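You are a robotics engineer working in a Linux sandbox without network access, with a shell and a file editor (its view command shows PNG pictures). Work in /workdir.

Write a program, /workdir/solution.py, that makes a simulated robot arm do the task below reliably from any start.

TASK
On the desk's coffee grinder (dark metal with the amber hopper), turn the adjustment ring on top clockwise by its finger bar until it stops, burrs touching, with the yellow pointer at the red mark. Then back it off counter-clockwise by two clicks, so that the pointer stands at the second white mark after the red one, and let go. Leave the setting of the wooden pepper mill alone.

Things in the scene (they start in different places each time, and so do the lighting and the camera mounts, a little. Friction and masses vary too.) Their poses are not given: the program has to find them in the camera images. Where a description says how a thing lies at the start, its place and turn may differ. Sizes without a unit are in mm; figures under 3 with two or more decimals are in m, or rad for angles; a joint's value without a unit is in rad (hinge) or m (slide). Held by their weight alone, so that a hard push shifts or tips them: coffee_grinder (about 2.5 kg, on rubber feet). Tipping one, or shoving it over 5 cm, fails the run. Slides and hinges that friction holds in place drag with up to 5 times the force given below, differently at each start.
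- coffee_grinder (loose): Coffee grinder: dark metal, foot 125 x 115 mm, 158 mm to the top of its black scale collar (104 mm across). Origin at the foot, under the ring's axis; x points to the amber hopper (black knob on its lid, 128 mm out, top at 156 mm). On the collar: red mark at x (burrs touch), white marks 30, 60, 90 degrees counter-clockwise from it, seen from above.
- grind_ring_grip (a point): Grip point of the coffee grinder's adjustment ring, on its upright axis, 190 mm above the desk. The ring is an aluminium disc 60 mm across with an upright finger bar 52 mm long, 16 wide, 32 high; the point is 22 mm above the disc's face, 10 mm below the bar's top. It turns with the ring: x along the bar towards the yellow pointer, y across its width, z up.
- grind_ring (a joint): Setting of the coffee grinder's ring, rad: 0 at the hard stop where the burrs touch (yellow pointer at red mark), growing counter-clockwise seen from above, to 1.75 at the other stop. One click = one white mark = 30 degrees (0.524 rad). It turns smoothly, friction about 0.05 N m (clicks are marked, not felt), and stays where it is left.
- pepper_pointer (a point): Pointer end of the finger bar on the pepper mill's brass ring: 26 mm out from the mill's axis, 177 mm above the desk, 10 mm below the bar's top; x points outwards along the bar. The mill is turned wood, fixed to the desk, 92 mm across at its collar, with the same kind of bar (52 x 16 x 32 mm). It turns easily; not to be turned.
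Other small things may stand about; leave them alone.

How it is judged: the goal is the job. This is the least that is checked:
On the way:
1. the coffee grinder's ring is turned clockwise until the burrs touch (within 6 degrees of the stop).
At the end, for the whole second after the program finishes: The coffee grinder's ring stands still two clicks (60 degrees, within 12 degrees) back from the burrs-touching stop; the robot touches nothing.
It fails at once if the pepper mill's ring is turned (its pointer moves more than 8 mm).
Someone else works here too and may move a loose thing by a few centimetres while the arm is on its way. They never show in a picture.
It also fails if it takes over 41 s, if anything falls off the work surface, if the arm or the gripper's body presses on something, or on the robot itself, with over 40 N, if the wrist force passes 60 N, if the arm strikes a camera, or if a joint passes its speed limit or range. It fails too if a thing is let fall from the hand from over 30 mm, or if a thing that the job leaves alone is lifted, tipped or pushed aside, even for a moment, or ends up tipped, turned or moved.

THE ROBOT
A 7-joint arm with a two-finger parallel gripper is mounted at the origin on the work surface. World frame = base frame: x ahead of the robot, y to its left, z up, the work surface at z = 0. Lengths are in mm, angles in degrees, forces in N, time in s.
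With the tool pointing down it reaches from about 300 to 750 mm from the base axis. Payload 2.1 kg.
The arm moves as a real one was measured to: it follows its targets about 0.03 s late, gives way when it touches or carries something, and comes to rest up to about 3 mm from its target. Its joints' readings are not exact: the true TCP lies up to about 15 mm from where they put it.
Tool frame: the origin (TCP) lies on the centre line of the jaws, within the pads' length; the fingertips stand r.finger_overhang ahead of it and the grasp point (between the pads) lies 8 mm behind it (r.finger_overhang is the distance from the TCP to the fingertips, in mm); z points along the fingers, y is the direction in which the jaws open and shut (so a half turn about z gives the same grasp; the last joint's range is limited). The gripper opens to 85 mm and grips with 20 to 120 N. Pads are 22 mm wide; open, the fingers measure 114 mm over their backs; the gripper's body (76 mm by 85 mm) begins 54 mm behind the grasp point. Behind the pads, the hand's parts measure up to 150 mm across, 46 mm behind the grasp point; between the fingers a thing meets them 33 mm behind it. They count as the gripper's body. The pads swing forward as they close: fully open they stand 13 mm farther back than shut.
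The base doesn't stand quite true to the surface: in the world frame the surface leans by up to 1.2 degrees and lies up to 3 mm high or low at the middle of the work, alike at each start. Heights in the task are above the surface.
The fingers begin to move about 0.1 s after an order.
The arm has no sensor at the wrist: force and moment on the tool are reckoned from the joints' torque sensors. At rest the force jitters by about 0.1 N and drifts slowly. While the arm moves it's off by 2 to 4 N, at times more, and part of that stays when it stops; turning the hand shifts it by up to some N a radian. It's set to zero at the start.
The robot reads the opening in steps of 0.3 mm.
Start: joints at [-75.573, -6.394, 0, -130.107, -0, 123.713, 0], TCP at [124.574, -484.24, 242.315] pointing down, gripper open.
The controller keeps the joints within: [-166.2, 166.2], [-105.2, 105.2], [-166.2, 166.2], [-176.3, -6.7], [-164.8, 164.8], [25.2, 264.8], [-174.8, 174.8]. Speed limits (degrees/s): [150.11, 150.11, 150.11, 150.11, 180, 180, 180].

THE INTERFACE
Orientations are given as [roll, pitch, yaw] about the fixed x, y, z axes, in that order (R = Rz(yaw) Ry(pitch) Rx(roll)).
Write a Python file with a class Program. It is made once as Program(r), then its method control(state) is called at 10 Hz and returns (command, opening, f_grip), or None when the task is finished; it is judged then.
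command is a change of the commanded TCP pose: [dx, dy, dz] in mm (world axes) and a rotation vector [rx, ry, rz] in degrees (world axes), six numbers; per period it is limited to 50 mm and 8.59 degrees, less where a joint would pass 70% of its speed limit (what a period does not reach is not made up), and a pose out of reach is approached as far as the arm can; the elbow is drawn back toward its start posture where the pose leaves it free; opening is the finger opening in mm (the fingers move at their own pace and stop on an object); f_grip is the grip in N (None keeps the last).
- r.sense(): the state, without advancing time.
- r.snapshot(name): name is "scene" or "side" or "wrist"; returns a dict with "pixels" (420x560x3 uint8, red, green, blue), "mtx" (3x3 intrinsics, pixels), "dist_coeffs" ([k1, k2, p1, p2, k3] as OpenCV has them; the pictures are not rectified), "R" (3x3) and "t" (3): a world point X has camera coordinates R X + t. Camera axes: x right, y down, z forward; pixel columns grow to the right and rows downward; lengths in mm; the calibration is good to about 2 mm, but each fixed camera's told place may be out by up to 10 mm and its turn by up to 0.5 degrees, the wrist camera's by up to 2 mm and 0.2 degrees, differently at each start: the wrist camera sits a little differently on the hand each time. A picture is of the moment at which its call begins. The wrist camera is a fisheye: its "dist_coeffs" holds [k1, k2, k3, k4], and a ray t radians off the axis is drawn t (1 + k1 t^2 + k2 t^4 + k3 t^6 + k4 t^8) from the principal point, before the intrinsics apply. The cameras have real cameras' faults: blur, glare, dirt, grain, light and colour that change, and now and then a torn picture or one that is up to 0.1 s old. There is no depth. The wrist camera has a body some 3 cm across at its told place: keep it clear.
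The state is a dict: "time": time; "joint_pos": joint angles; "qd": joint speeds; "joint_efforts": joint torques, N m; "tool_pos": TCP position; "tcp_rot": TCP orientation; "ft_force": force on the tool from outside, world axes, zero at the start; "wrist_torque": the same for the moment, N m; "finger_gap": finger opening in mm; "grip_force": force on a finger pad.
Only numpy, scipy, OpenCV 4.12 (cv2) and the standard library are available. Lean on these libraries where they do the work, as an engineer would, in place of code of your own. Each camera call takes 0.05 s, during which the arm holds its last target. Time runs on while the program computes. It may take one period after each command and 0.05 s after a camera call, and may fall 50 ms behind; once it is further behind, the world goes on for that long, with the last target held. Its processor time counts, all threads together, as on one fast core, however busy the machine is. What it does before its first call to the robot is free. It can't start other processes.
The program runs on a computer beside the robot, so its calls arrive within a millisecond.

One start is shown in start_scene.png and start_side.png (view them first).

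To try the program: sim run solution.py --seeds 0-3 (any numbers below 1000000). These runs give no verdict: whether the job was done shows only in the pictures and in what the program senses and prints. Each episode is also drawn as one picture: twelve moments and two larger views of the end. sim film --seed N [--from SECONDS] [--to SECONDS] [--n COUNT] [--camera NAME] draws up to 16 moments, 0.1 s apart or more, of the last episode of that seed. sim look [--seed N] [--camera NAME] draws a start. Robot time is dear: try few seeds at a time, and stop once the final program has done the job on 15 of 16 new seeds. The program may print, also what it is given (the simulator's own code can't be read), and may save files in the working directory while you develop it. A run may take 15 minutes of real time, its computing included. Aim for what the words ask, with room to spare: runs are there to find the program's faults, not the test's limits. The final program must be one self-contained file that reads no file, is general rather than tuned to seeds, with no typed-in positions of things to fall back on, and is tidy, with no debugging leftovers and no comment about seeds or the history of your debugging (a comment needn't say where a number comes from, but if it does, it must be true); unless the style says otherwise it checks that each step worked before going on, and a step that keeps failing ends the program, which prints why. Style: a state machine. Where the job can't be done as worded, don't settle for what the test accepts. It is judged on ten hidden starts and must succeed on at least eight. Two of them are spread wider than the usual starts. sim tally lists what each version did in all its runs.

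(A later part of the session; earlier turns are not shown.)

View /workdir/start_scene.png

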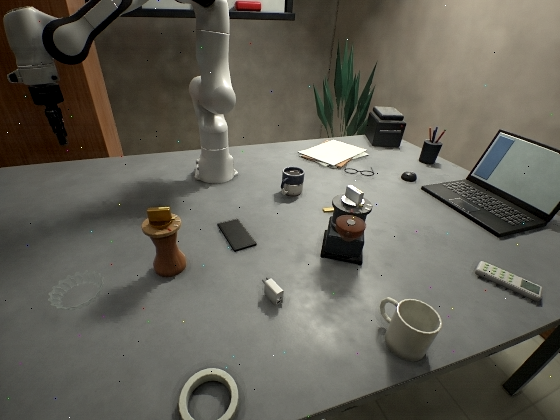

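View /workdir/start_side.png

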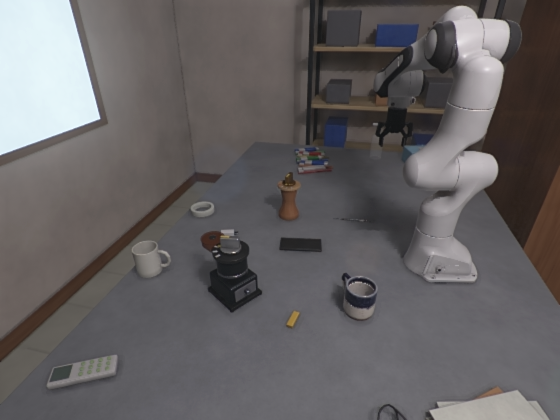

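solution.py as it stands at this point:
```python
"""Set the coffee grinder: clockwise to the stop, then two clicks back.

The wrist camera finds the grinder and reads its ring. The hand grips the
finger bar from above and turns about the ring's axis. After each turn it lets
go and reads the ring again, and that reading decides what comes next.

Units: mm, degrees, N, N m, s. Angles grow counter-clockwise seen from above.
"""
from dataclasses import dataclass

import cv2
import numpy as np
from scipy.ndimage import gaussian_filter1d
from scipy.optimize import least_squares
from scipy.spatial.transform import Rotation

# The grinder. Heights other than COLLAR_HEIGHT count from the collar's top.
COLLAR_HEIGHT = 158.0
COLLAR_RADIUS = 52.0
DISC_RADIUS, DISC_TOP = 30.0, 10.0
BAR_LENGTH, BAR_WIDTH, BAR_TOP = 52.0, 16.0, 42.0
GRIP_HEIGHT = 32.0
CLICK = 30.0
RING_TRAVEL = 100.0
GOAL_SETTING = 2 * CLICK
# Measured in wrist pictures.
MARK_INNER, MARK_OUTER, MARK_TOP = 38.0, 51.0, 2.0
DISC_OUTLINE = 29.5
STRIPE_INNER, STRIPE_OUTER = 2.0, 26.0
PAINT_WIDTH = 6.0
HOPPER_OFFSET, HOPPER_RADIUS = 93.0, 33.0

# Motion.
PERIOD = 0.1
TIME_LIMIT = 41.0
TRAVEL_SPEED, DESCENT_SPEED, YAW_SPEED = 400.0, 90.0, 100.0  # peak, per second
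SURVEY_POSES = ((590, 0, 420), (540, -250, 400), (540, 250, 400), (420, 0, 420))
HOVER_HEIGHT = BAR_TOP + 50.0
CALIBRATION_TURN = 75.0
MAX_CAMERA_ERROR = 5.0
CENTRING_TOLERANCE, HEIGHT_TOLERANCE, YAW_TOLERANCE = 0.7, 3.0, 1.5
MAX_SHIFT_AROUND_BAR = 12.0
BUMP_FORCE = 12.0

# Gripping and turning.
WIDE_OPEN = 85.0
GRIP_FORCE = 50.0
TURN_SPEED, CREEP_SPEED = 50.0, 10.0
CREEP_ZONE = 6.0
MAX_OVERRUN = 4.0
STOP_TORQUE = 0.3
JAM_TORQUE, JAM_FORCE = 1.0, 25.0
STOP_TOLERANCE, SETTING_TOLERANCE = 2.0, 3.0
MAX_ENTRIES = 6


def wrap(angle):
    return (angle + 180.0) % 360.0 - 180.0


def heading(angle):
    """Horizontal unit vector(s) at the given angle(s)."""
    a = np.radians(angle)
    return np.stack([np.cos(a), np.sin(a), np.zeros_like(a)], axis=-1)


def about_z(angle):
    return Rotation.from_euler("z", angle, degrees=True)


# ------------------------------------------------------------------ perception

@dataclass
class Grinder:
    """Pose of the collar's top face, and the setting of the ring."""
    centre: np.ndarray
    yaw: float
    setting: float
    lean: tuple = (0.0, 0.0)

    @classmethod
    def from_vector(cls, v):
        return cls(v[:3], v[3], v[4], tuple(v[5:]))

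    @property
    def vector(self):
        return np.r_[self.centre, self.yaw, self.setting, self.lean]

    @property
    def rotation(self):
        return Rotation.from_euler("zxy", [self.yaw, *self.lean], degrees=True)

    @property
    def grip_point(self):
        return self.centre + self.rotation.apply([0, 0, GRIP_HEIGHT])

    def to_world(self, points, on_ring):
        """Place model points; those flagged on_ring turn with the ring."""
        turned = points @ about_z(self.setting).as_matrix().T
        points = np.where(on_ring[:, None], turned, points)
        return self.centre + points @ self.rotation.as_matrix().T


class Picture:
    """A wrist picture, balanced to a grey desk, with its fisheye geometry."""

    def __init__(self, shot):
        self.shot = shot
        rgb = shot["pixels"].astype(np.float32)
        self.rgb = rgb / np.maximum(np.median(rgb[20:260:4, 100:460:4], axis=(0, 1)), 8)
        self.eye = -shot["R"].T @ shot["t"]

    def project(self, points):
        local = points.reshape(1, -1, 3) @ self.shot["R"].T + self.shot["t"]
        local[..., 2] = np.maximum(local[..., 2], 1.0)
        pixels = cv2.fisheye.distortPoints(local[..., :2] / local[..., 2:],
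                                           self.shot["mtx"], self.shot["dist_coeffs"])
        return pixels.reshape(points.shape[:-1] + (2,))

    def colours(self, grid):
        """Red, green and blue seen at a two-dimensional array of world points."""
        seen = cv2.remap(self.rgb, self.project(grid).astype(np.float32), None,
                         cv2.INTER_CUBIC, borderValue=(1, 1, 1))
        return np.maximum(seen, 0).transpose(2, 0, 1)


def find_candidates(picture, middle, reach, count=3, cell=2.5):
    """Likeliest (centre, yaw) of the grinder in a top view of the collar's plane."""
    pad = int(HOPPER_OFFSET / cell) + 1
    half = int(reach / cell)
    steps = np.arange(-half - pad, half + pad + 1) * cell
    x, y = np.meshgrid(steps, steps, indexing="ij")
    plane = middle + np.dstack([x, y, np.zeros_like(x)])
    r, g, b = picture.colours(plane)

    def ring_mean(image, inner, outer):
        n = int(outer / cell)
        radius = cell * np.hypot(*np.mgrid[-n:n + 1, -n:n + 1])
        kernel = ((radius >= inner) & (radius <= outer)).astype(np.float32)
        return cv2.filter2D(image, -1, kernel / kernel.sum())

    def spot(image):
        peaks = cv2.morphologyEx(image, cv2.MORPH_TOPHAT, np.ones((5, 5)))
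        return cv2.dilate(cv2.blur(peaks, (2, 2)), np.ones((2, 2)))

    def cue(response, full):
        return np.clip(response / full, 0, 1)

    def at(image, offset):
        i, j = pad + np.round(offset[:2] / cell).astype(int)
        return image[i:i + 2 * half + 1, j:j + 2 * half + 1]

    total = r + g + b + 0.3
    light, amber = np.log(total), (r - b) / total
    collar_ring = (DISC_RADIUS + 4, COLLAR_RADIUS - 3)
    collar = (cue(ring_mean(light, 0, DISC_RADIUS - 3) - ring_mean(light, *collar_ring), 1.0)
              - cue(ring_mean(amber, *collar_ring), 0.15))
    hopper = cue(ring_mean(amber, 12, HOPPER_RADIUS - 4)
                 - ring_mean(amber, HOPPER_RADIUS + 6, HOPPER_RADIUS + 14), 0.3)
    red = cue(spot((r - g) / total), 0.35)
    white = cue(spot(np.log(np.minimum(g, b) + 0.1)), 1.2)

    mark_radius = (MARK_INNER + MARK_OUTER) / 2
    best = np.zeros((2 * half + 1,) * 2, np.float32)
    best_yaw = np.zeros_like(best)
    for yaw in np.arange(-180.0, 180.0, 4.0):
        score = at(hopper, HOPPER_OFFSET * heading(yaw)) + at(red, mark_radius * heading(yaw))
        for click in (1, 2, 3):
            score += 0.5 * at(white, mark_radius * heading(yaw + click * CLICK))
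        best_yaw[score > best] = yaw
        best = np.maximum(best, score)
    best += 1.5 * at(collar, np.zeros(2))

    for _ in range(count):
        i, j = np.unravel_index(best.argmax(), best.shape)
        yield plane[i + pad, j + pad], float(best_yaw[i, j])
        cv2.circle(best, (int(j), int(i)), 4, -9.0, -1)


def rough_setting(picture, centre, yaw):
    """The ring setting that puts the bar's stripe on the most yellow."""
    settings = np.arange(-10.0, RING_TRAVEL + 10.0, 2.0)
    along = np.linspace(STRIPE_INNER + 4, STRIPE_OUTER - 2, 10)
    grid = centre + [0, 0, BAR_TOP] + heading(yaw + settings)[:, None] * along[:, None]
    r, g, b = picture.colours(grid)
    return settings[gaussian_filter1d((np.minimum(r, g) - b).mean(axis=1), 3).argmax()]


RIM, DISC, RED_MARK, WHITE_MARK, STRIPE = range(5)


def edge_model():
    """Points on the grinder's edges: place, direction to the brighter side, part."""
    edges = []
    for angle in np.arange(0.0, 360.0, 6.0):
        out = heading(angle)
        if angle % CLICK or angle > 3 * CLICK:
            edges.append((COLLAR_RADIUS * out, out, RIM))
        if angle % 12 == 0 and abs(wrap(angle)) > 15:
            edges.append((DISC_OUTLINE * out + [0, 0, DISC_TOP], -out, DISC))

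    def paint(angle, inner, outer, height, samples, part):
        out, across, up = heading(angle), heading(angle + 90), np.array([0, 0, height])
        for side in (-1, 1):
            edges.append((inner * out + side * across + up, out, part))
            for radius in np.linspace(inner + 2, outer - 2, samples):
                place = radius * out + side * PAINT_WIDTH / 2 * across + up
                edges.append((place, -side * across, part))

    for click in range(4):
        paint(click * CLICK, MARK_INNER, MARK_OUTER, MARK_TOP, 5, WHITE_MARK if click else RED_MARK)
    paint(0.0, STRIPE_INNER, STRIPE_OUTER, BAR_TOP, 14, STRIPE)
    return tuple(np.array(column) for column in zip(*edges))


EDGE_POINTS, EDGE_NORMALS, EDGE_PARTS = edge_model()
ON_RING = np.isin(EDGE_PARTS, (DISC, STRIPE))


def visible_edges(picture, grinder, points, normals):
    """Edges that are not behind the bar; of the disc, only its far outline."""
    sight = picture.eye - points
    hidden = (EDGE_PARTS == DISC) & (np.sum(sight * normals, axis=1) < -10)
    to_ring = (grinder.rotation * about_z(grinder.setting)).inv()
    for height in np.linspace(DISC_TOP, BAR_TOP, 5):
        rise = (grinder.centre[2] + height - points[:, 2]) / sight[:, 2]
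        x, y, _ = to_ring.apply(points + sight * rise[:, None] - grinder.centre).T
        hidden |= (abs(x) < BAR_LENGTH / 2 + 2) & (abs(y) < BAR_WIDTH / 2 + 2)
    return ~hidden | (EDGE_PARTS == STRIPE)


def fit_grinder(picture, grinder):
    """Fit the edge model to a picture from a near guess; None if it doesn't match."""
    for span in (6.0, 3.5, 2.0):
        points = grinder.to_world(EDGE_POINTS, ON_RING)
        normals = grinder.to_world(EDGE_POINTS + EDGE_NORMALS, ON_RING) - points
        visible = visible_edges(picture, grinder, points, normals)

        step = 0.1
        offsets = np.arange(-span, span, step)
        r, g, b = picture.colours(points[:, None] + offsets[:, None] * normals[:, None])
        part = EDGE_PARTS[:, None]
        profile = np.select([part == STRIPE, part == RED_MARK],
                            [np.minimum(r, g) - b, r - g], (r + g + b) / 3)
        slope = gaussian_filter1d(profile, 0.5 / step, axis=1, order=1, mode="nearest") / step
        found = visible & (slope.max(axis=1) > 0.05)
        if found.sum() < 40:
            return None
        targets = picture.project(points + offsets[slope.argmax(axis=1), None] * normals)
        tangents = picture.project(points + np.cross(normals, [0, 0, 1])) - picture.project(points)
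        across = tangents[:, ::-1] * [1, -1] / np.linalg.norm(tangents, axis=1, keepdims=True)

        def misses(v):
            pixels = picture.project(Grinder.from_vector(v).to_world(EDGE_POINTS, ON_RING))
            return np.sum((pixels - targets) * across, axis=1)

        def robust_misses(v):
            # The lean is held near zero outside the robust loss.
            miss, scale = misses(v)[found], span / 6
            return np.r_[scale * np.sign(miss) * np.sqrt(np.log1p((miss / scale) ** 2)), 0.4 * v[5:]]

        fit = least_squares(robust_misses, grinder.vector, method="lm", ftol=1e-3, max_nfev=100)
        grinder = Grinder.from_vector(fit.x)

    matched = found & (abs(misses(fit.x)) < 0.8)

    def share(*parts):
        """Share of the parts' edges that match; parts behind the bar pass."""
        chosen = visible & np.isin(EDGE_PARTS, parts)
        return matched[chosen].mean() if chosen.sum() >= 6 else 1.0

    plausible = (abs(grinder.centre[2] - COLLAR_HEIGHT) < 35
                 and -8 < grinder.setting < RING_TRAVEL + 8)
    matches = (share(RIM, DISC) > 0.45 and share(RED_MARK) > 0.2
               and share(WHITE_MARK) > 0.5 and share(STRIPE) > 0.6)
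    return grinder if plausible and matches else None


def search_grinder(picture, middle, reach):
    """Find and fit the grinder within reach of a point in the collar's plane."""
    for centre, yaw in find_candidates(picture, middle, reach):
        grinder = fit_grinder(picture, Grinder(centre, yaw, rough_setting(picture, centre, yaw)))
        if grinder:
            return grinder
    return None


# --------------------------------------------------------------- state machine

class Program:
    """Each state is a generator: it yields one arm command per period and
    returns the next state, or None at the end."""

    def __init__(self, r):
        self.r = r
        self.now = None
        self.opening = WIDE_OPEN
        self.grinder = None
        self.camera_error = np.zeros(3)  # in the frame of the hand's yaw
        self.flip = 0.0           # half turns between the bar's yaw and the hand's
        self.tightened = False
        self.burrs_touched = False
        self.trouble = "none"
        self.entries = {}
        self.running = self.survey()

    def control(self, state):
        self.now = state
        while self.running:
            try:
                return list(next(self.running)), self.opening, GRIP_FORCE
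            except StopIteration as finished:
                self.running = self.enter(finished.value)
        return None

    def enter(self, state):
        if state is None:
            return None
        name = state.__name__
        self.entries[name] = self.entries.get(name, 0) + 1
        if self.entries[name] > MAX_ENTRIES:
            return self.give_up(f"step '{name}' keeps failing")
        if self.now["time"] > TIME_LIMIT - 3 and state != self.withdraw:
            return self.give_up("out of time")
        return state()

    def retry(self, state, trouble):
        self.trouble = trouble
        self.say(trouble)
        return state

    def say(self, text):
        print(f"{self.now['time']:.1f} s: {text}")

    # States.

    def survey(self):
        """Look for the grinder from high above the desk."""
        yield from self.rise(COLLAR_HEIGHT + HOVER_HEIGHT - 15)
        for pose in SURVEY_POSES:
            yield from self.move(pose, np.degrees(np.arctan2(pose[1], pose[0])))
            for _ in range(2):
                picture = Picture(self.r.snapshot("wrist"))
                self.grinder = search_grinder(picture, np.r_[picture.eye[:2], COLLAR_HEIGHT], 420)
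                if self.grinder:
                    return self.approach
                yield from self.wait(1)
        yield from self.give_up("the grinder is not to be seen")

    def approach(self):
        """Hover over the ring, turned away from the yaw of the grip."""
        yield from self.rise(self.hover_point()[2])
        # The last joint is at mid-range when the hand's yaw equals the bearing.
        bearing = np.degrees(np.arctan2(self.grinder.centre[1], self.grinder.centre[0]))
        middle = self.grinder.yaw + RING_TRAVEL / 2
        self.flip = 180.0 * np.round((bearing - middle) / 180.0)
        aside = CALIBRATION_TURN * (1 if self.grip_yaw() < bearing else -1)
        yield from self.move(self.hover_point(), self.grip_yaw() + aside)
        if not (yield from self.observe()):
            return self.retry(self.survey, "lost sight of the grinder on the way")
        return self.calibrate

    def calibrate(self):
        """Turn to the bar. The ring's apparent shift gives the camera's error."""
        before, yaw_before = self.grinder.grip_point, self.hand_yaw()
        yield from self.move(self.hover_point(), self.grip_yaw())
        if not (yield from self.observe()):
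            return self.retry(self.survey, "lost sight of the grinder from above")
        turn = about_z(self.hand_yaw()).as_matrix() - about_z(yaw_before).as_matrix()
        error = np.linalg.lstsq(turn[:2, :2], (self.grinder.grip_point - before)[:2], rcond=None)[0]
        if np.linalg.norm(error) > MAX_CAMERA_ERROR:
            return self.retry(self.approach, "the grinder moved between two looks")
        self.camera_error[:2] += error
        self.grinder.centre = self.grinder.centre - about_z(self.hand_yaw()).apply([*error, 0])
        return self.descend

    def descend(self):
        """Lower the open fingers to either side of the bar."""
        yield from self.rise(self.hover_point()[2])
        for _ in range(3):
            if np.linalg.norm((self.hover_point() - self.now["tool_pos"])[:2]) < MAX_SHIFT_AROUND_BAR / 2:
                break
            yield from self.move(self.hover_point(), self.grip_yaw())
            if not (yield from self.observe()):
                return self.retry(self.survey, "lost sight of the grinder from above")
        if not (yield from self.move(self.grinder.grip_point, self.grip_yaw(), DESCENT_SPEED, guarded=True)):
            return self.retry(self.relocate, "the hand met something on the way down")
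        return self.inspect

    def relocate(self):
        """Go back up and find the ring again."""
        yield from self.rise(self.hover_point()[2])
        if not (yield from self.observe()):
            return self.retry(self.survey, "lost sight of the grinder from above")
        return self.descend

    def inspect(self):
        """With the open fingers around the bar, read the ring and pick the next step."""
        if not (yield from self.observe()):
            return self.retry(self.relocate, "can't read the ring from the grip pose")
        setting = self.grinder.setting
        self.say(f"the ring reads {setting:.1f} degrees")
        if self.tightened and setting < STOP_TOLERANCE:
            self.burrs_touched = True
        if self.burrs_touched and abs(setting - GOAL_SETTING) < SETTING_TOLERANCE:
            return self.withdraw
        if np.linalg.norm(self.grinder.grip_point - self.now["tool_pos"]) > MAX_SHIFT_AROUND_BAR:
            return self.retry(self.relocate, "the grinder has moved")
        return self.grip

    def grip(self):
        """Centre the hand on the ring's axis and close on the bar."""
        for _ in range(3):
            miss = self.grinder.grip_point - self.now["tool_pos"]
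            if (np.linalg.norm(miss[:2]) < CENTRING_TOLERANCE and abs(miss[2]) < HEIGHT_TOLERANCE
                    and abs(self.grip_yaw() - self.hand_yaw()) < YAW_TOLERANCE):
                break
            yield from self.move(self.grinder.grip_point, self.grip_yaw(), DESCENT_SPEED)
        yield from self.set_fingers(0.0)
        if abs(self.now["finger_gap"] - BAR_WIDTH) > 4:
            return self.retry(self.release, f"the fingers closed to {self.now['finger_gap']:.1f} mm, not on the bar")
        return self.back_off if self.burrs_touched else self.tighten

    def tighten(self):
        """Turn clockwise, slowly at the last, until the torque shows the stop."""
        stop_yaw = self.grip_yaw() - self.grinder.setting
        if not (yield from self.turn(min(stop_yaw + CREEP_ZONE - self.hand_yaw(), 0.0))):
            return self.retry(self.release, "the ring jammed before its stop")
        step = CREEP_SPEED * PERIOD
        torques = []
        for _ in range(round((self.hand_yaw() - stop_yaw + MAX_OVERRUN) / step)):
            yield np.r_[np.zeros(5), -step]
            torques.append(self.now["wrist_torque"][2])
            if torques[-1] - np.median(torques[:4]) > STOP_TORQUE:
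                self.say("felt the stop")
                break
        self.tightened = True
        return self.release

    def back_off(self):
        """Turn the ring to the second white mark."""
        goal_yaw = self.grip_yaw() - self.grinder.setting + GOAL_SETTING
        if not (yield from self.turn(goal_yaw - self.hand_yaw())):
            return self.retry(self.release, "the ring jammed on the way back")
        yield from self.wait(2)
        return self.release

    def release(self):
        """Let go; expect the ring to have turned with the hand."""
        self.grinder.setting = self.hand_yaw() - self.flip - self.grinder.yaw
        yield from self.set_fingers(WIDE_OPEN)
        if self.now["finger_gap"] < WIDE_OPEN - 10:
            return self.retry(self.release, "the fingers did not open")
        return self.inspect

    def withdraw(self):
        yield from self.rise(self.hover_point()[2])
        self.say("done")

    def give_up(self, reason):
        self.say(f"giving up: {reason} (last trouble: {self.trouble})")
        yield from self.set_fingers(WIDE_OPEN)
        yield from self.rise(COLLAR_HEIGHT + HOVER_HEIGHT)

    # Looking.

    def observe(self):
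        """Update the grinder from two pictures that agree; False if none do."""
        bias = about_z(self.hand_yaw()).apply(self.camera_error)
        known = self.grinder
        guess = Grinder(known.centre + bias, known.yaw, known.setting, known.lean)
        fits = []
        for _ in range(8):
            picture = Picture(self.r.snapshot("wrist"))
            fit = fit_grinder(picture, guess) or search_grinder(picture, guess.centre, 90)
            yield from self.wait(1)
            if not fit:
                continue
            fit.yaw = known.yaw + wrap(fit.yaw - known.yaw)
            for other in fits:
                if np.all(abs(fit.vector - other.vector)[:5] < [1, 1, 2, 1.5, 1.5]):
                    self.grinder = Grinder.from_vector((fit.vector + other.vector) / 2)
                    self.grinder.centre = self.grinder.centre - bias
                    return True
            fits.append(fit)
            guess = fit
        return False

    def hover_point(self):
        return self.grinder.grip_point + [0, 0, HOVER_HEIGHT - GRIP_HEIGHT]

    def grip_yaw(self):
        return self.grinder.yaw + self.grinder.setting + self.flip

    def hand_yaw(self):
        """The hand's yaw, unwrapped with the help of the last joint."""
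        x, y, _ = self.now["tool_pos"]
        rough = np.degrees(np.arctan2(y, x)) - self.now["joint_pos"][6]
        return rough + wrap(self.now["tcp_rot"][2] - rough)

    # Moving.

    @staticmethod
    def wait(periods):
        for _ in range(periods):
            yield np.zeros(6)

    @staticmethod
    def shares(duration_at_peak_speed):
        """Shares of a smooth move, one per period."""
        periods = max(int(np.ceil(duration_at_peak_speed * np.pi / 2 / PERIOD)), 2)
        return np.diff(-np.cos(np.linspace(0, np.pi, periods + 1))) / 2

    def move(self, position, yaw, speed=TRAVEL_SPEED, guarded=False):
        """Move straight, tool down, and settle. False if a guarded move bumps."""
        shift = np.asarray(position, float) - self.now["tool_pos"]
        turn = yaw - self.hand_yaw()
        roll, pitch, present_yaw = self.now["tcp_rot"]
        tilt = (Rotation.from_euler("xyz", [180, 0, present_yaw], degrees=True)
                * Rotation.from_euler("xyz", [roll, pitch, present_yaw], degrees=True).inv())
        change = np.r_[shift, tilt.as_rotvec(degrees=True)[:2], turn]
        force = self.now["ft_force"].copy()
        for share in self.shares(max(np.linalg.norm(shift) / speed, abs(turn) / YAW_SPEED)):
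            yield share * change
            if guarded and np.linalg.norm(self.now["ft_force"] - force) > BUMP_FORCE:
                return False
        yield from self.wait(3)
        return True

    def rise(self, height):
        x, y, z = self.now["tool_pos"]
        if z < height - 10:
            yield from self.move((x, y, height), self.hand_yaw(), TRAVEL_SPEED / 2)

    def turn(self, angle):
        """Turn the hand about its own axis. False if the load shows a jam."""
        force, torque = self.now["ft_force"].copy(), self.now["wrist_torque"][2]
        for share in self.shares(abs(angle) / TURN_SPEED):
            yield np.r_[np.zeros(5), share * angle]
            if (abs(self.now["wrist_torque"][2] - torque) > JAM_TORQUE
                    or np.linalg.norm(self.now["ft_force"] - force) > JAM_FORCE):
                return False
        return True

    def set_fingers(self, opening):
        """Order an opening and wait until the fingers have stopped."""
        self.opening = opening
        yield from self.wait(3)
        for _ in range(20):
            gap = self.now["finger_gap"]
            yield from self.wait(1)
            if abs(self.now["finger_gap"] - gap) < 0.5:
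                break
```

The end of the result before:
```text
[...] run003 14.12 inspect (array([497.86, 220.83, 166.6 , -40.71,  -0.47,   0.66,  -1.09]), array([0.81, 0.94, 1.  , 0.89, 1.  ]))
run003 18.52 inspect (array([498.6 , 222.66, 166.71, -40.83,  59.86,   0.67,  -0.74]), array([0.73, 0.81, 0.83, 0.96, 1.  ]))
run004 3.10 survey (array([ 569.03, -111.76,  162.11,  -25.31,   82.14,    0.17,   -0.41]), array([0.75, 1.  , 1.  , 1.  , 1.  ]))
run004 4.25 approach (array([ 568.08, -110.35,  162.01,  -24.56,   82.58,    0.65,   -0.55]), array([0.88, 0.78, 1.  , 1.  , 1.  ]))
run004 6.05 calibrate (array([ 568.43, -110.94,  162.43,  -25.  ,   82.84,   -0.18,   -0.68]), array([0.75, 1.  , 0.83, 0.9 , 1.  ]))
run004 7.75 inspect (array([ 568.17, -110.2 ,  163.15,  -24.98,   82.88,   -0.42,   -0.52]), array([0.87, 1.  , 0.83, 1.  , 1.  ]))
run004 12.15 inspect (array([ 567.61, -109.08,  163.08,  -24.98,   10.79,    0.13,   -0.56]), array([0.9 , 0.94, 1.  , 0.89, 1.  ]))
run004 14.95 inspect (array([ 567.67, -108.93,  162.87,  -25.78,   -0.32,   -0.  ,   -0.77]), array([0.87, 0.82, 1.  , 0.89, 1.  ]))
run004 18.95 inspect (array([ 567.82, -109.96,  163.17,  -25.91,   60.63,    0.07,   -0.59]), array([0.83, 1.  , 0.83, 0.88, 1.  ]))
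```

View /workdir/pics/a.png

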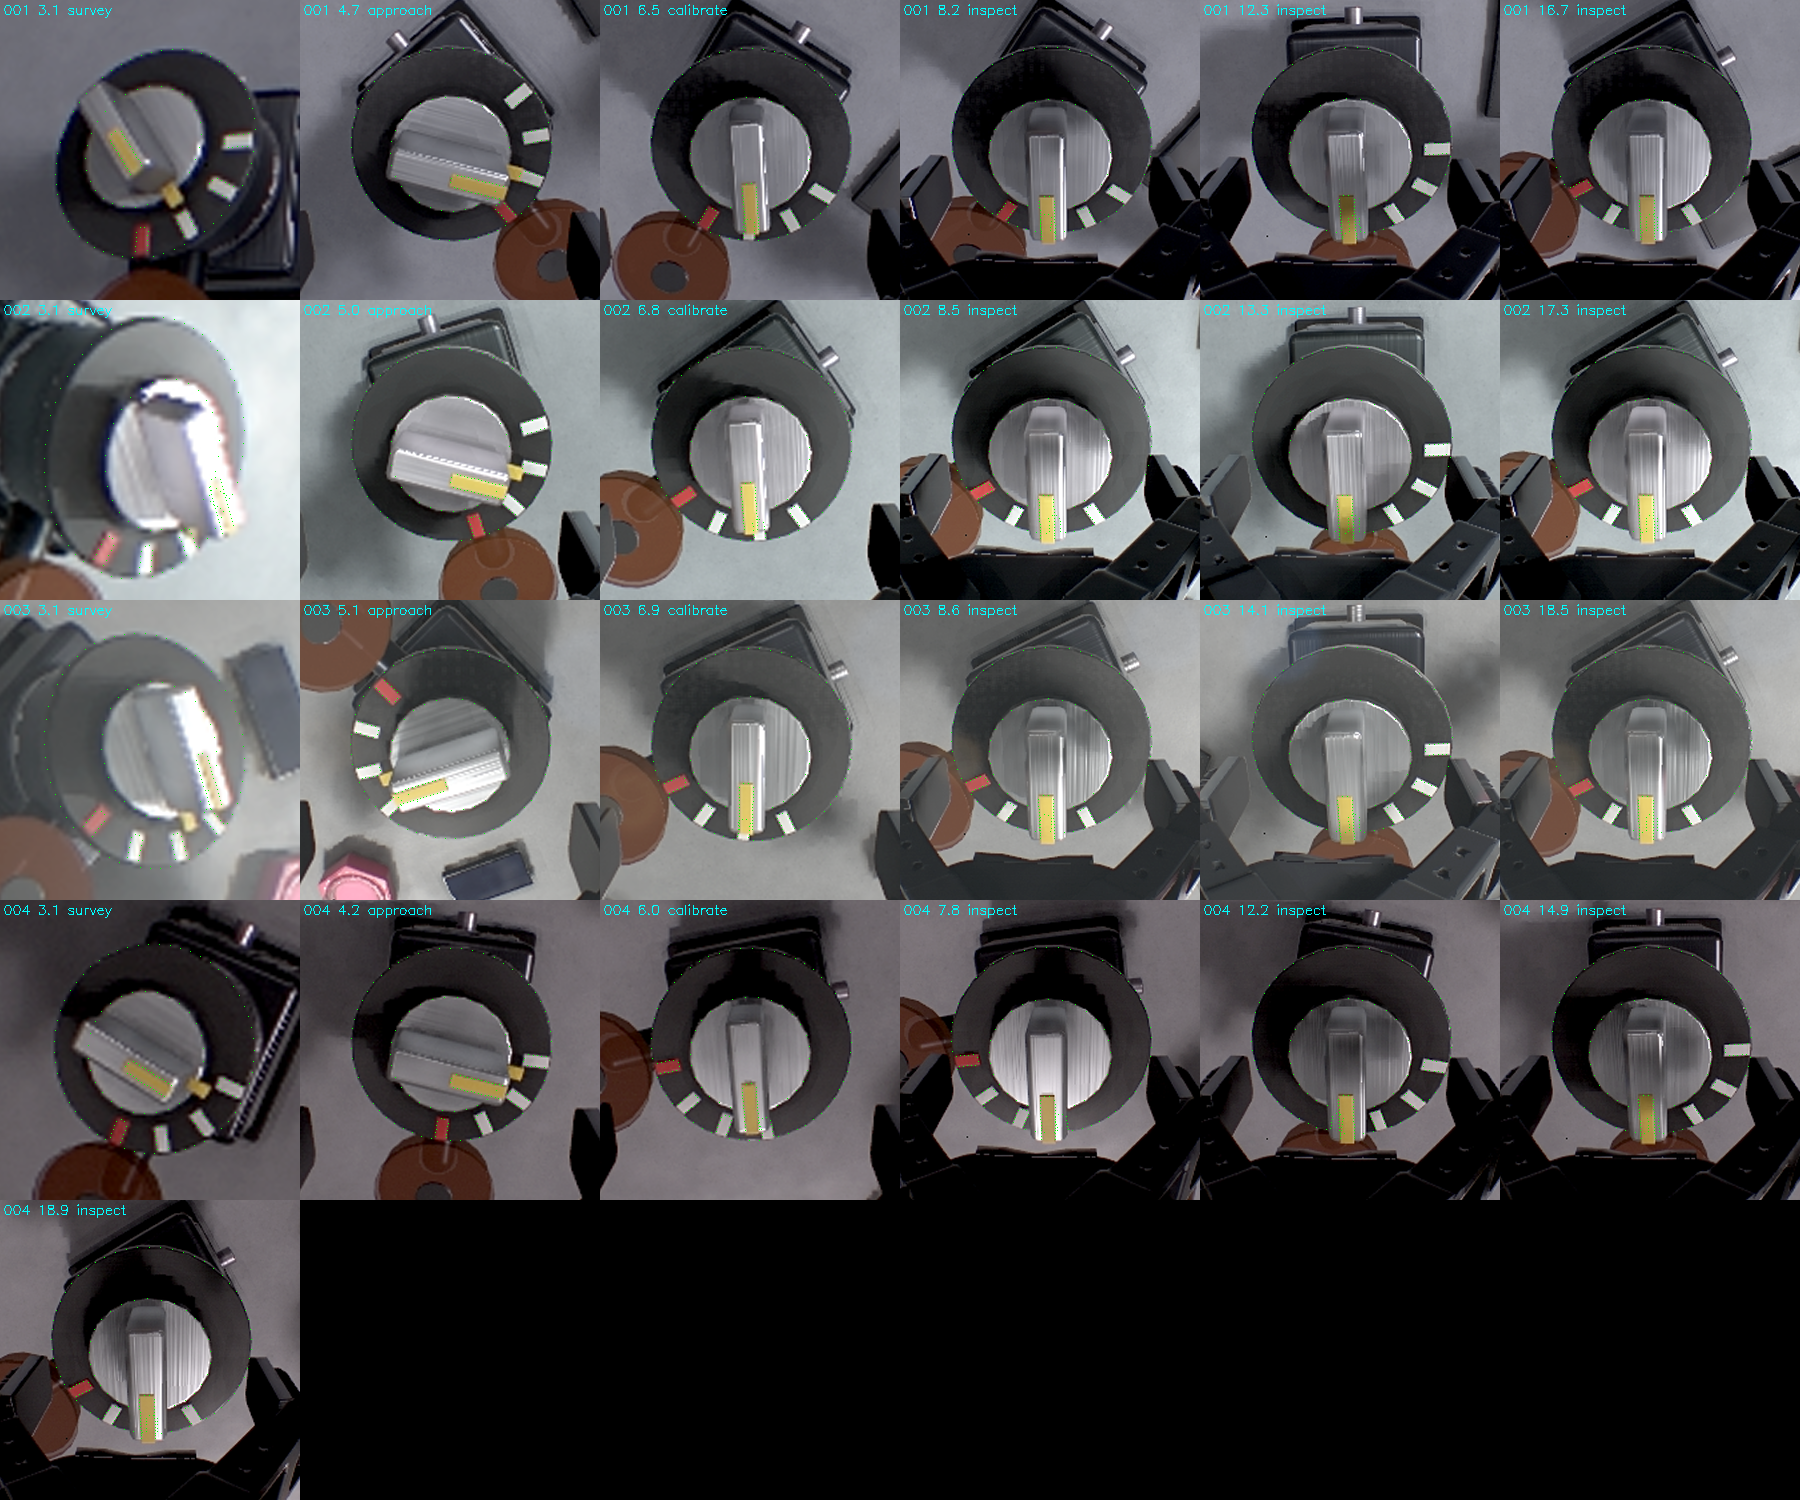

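```bash
cd /workdir; python3 - <<'E'
s=open('solution.py').read()
def rep(a,b):
    global s
    assert s.count(a)==1,a
    s=s.replace(a,b)
rep("MAX_OVERRUN = 4.0","MAX_OVERRUN = 2.5  # past the stop as seen; more only skids the grinder on its feet")
rep("JAM_TORQUE, JAM_FORCE = 1.0, 25.0","JAM_TORQUE, JAM_FORCE = 2.5, 20.0  # above the drift of the readings in a turn")
rep("""            if torques[-1] - np.median(torques[:4]) > STOP_TORQUE:
""","""            at_mark = self.hand_yaw() < stop_yaw + STOP_TOLERANCE / 2
            if at_mark and torques[-1] - np.median(torques) > STOP_TORQUE:
""")
rep("""    lean: tuple = (0.0, 0.0)
""","""    lean: tuple = (0.0, 0.0)
    pointer_seen: bool = False  # if not, the setting is only a guess
""")
rep("from dataclasses import dataclass","from dataclasses import dataclass, replace")
rep('''def fit_grinder(picture, grinder):
    """Fit the edge model to a picture from a near guess; None if it doesn't match."""
''','''def fit_grinder(picture, guess):
    """Fit the edge model to a picture from a near guess; None if it doesn't match."""
    grinder = guess
''')
rep("""    plausible = (abs(grinder.centre[2] - COLLAR_HEIGHT) < 35
                 and -8 < grinder.setting < RING_TRAVEL + 8)
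    matches = (share(RIM, DISC) > 0.45 and share(RED_MARK) > 0.2
               and share(WHITE_MARK) > 0.5 and share(STRIPE) > 0.6)
    return grinder if plausible and matches else None
""","""    if share(STRIPE) > 0.6:
        grinder.pointer_seen = True
    else:  # glare can wash out the stripe
        grinder.setting = guess.setting
    plausible = (abs(grinder.centre[2] - COLLAR_HEIGHT) < 35
                 and -8 < grinder.setting < RING_TRAVEL + 8)
    matches = share(RIM, DISC) > 0.45 and share(RED_MARK) > 0.2 and share(WHITE_MARK) > 0.5
    return grinder if plausible and matches else None
""")
rep("settings = np.arange(-10.0, RING_TRAVEL + 10.0, 2.0)","settings = np.arange(-6.0, RING_TRAVEL + 7.0, 2.0)")
rep("""    return None


# ------""",'''    return None


def track_grinder(picture, guess):
    """Fit the grinder where it was, or else search for it nearby."""
    fit = fit_grinder(picture, guess)
    if fit and fit.pointer_seen:
        return fit
    found = search_grinder(picture, guess.centre, 90)
    return found if found and (found.pointer_seen or not fit) else fit


# ------''')
a=s.index("        known = self.grinder\n"); b=s.index("    def hover_point")
s=s[:a]+'''        known = self.grinder
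        guess = replace(known, centre=known.centre + bias)
        fits = []
        for _ in range(8):
            fit = track_grinder(Picture(self.r.snapshot("wrist")), guess)
            yield from self.wait(1)
            if not fit:
                continue
            fit.yaw = known.yaw + wrap(fit.yaw - known.yaw)
            if not fit.pointer_seen:
                fit.setting = known.setting
            for other in fits:
                if np.all(abs(fit.vector - other.vector)[:5] < [1, 1, 2, 1.5, 1.5]):
                    mean = Grinder.from_vector((fit.vector + other.vector) / 2)
                    self.grinder = replace(mean, centre=mean.centre - bias,
                                           pointer_seen=known.pointer_seen or fit.pointer_seen)
                    return True
            fits.append(fit)
            guess = fit
        return False

'''+s[b:]
rep("""        if not (yield from self.observe()):
            return self.retry(self.relocate, "can't read""","""        if not (yield from self.observe()) or not self.grinder.pointer_seen:
            return self.retry(self.relocate, "can't read""")
rep("""            return self.retry(self.survey, "lost sight of the grinder from above")
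        return self.descend

    def inspect""","""            return self.retry(self.survey, "lost sight of the grinder from above")
        if not self.grinder.pointer_seen:
            return self.retry(self.approach, "can't see the pointer from above")
        return self.descend

    def inspect""")
rep("""        self.grinder.setting = self.hand_yaw() - self.flip - self.grinder.yaw
""","""        self.grinder.setting = self.hand_yaw() - self.flip - self.grinder.yaw
        self.grinder.pointer_seen = False
""")
rep("""        yield from self.rise(COLLAR_HEIGHT + HOVER_HEIGHT - 15)
""","""        yield from self.rise(COLLAR_HEIGHT + HOVER_HEIGHT)
""")
open('solution.py','w').write(s)
E
cat > dev/stress.py <<'E'
# offline: degrade saved pictures / shift the guess, and see what tracking returns
import sys,pickle,glob,numpy as np,cv2,collections
sys.path.insert(0,'/workdir')
import solution as S
from dataclasses import replace
rng=np.random.default_rng(0); res=collections.defaultdict(collections.Counter)
for f in sorted(glob.glob('/workdir/dev/data/run*'))[int(sys.argv[1]):]:
    _,shots=pickle.load(open(f,'rb')); g=None; last=-1
    for t,n,sh in shots:
        if t-last<.3: last=t; continue
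        last=t; p=S.Picture(sh)
        h=(g and S.track_grinder(p,replace(g,setting=S.rough_setting(p,g.centre,g.yaw)))) or S.search_grinder(p,np.r_[p.eye[:2],158],420)
        if not h: print('none',f,t); continue
        g=h
        def judge(k,o,st=True):
            r='none' if not o else 'WRONG' if np.linalg.norm((o.centre-g.centre)[:2])>(6 if n=='survey' else 1.5) or abs(S.wrap(o.yaw-g.yaw))>3 or (o.pointer_seen and abs(o.setting-g.setting)>3) else 'ok' if o.pointer_seen else 'noptr'
            res[k,n][r]+=1
            if r=='WRONG': print(k,f[-14:],t,o.vector.round(1),g.vector.round(1))
        def go(px,guess=g):
            q=S.Picture(dict(sh,pixels=np.clip(px,0,255).astype(np.uint8)))
            return S.search_grinder(q,np.r_[q.eye[:2],158],420) if n=='survey' else S.track_grinder(q,guess)
        px=sh['pixels'].astype(np.float32)
        if n!='survey':
            for d in (8,15,25,40):
                judge('shift',go(px,replace(g,centre=g.centre+d*S.heading(rng.uniform(0,360)),yaw=g.yaw+rng.uniform(-15,15))))
        judge('blur',go(cv2.GaussianBlur(px,(0,0),1.3)))
        judge('dark',go(px*.4+rng.normal(0,2.5,px.shape)))
        judge('bright',go(px*1.8+20))
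        m=np.zeros(px.shape[:2],np.uint8); cv2.fillConvexPoly(m,cv2.convexHull(p.project(g.to_world(S.EDGE_POINTS*[1.1,2,1],S.ON_RING))[S.EDGE_PARTS==4].astype(np.int32)),1)
        w=px.copy(); w[cv2.dilate(m,np.ones((3,3)))>0]=255; judge('washed',go(w))
for k in sorted(res): print(k,dict(res[k]))
E
python3 dev/stress.py 0
```

```text
shift run002_694.pkl 13.275 [596.3 300.6 167.2 -26.2   2.5   1.   -1.3] [596.4 300.8 167.2 -26.5  -0.7   0.6  -1. ]
('blur', 'approach') {'ok': 5}
('blur', 'calibrate') {'ok': 5}
('blur', 'inspect') {'ok': 16}
('blur', 'survey') {'ok': 3, 'none': 2}
('bright', 'approach') {'ok': 4, 'noptr': 1}
('bright', 'calibrate') {'ok': 5}
('bright', 'inspect') {'ok': 15, 'none': 1}
('bright', 'survey') {'ok': 3, 'none': 2}
('dark', 'approach') {'ok': 5}
('dark', 'calibrate') {'ok': 5}
('dark', 'inspect') {'ok': 16}
('dark', 'survey') {'ok': 4, 'none': 1}
('shift', 'approach') {'ok': 20}
('shift', 'calibrate') {'ok': 20}
('shift', 'inspect') {'ok': 60, 'none': 3, 'WRONG': 1}
('washed', 'approach') {'noptr': 5}
('washed', 'calibrate') {'noptr': 5}
('washed', 'inspect') {'noptr': 16}
('washed', 'survey') {'noptr': 4, 'none': 1}
```

```bash
cd /workdir; cat solution.py dev/wrap_tail.py | sed 's|self.flip = 180.0 \* np.round((bearing - middle) / 180.0)|self.flip = -180.0|' > dev/forced.py; cat >> dev/forced.py <<'E'
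_P=Program
class Program(_P):
    done=False
    def move(s,position,yaw,speed=TRAVEL_SPEED,guarded=False):
        if guarded and not s.done:
            s.done=True; d=25*heading(yaw+60); s.grinder.centre=s.grinder.centre+d; position=position+d
        return (yield from _P.move(s,position,yaw,speed,guarded))
E
sim run dev/forced.py --seeds 1; python3 dev/over.py run005 >/dev/null
```

View /workdir/pics/a.png

```text
seed 1: ran (22.72 s, 0.07 s of it while the program computed)
  peaks (forces smoothed over 0.04 s; joint_speed as a share of its limit): {'wrist_N': 5.98, 'joint_speed': 0.48}
  printed:
      [3.1] approach g [ 521.59 -252.38  161.46   10.82   28.9     0.52   -0.57] tcp [590.64  -1.2  419.09] yaw -0.1 gap 85.1 cam [0. 0.]
      [5.1] calibrate g [ 516.34 -249.52  162.35   11.19   30.01    0.21   -0.22] tcp [ 520.45 -252.5   253.71] yaw -65.1 gap 85.1 cam [0. 0.]
      [6.9] descend g [ 518.02 -247.27  161.97   10.92   30.09   -0.36   -0.5 ] tcp [ 517.16 -249.21  254.74] yaw -136.4 gap 85.1 cam [ 1.68 -2.46]
      [8.4] inspect g [ 522.79 -271.81  161.97   10.92   30.09   -0.36   -0.5 ] tcp [ 521.85 -271.3   194.28] yaw -138.9 gap 85.1 cam [ 1.68 -2.46]
    8.7 s: the ring reads 30.5 degrees
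    8.7 s: the grinder has moved
      [8.7] relocate g [ 517.85 -246.43  162.76   10.96   30.51   -0.45   -0.86] tcp [ 521.79 -271.42  194.28] yaw -138.9 gap 85.1 cam [ 1.68 -2.46]
      [9.8] descend g [ 517.79 -247.25  161.95   10.91   30.46   -0.48   -0.61] tcp [ 522.21 -271.37  254.14] yaw -138.9 gap 85.1 cam [ 1.68 -2.46]
      [12.0] inspect g [ 518.07 -247.3   162.06   10.91   30.34   -0.28   -0.54] tcp [ 517.74 -247.12  194.3 ] yaw -138.7 gap 85.1 cam [ 1.68 -2.46]
    12.3 s: the ring reads 30.4 degrees
      [12.3] grip g [ 518.09 -246.53  162.73   10.98   30.41   -0.28   -0.61] tcp [ 517.73 -247.13  194.3 ] yaw -138.7 gap 85.1 cam [ 1.68 -2.46]
      [14.0] tighten g [ 518.09 -246.53  162.73   10.98   30.41   -0.28   -0.61] tcp [ 517.81 -246.23  195.01] yaw -138.6 gap 15.1 cam [ 1.68 -2.46]
    15.5 s: felt the stop
      [15.5] release g [ 518.09 -246.53  162.73   10.98   30.41   -0.28   -0.61] tcp [ 517.85 -246.29  195.03] yaw -169.5 gap 15.1 cam [ 1.68 -2.46]
      [16.3] inspect g [ 518.09 -246.53  162.73   10.98   -0.43   -0.28   -0.61] tcp [ 517.81 -246.3   194.79] yaw -169.9 gap 85.1 cam [ 1.68 -2.46]
    16.6 s: the ring reads 0.1 degrees
      [16.6] grip g [ 518.2  -246.8   163.02   11.01    0.09   -0.33   -0.85] tcp [ 517.83 -246.26  194.79] yaw -169.9 gap 85.1 cam [ 1.68 -2.46]
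      [17.3] back_off g [ 518.2  -246.8   163.02   11.01    0.09   -0.33   -0.85] tcp [ 517.98 -246.28  194.99] yaw -169.8 gap 15.1 cam [ 1.68 -2.46]
      [19.5] release g [ 518.2  -246.8   163.02   11.01    0.09   -0.33   -0.85] tcp [ 517.78 -246.16  194.97] yaw -109.3 gap 15.1 cam [ 1.68 -2.46]
      [20.3] inspect g [ 518.2  -246.8   163.02   11.01   59.65   -0.33   -0.85] tcp [ 517.43 -246.22  194.63] yaw -109.2 gap 85.1 cam [ 1.68 -2.46]
    20.6 s: the ring reads 60.1 degrees
      [20.6] withdraw g [ 518.11 -246.31  162.82   11.03   60.07   -0.31   -0.52] tcp [ 517.41 -246.24  194.62] yaw -109.2 gap 85.1 cam [ 1.68 -2.46]
    21.4 s: done
      [21.4] end g [ 518.11 -246.31  162.82   11.03   60.07   -0.31   -0.52] tcp [ 517.56 -246.29  254.66] yaw -109.2 gap 85.1 cam [ 1.68 -2.46]
    run005_694
seed 1 drawn, picture: /workdir/pics/film_8_1.png
1 run
```

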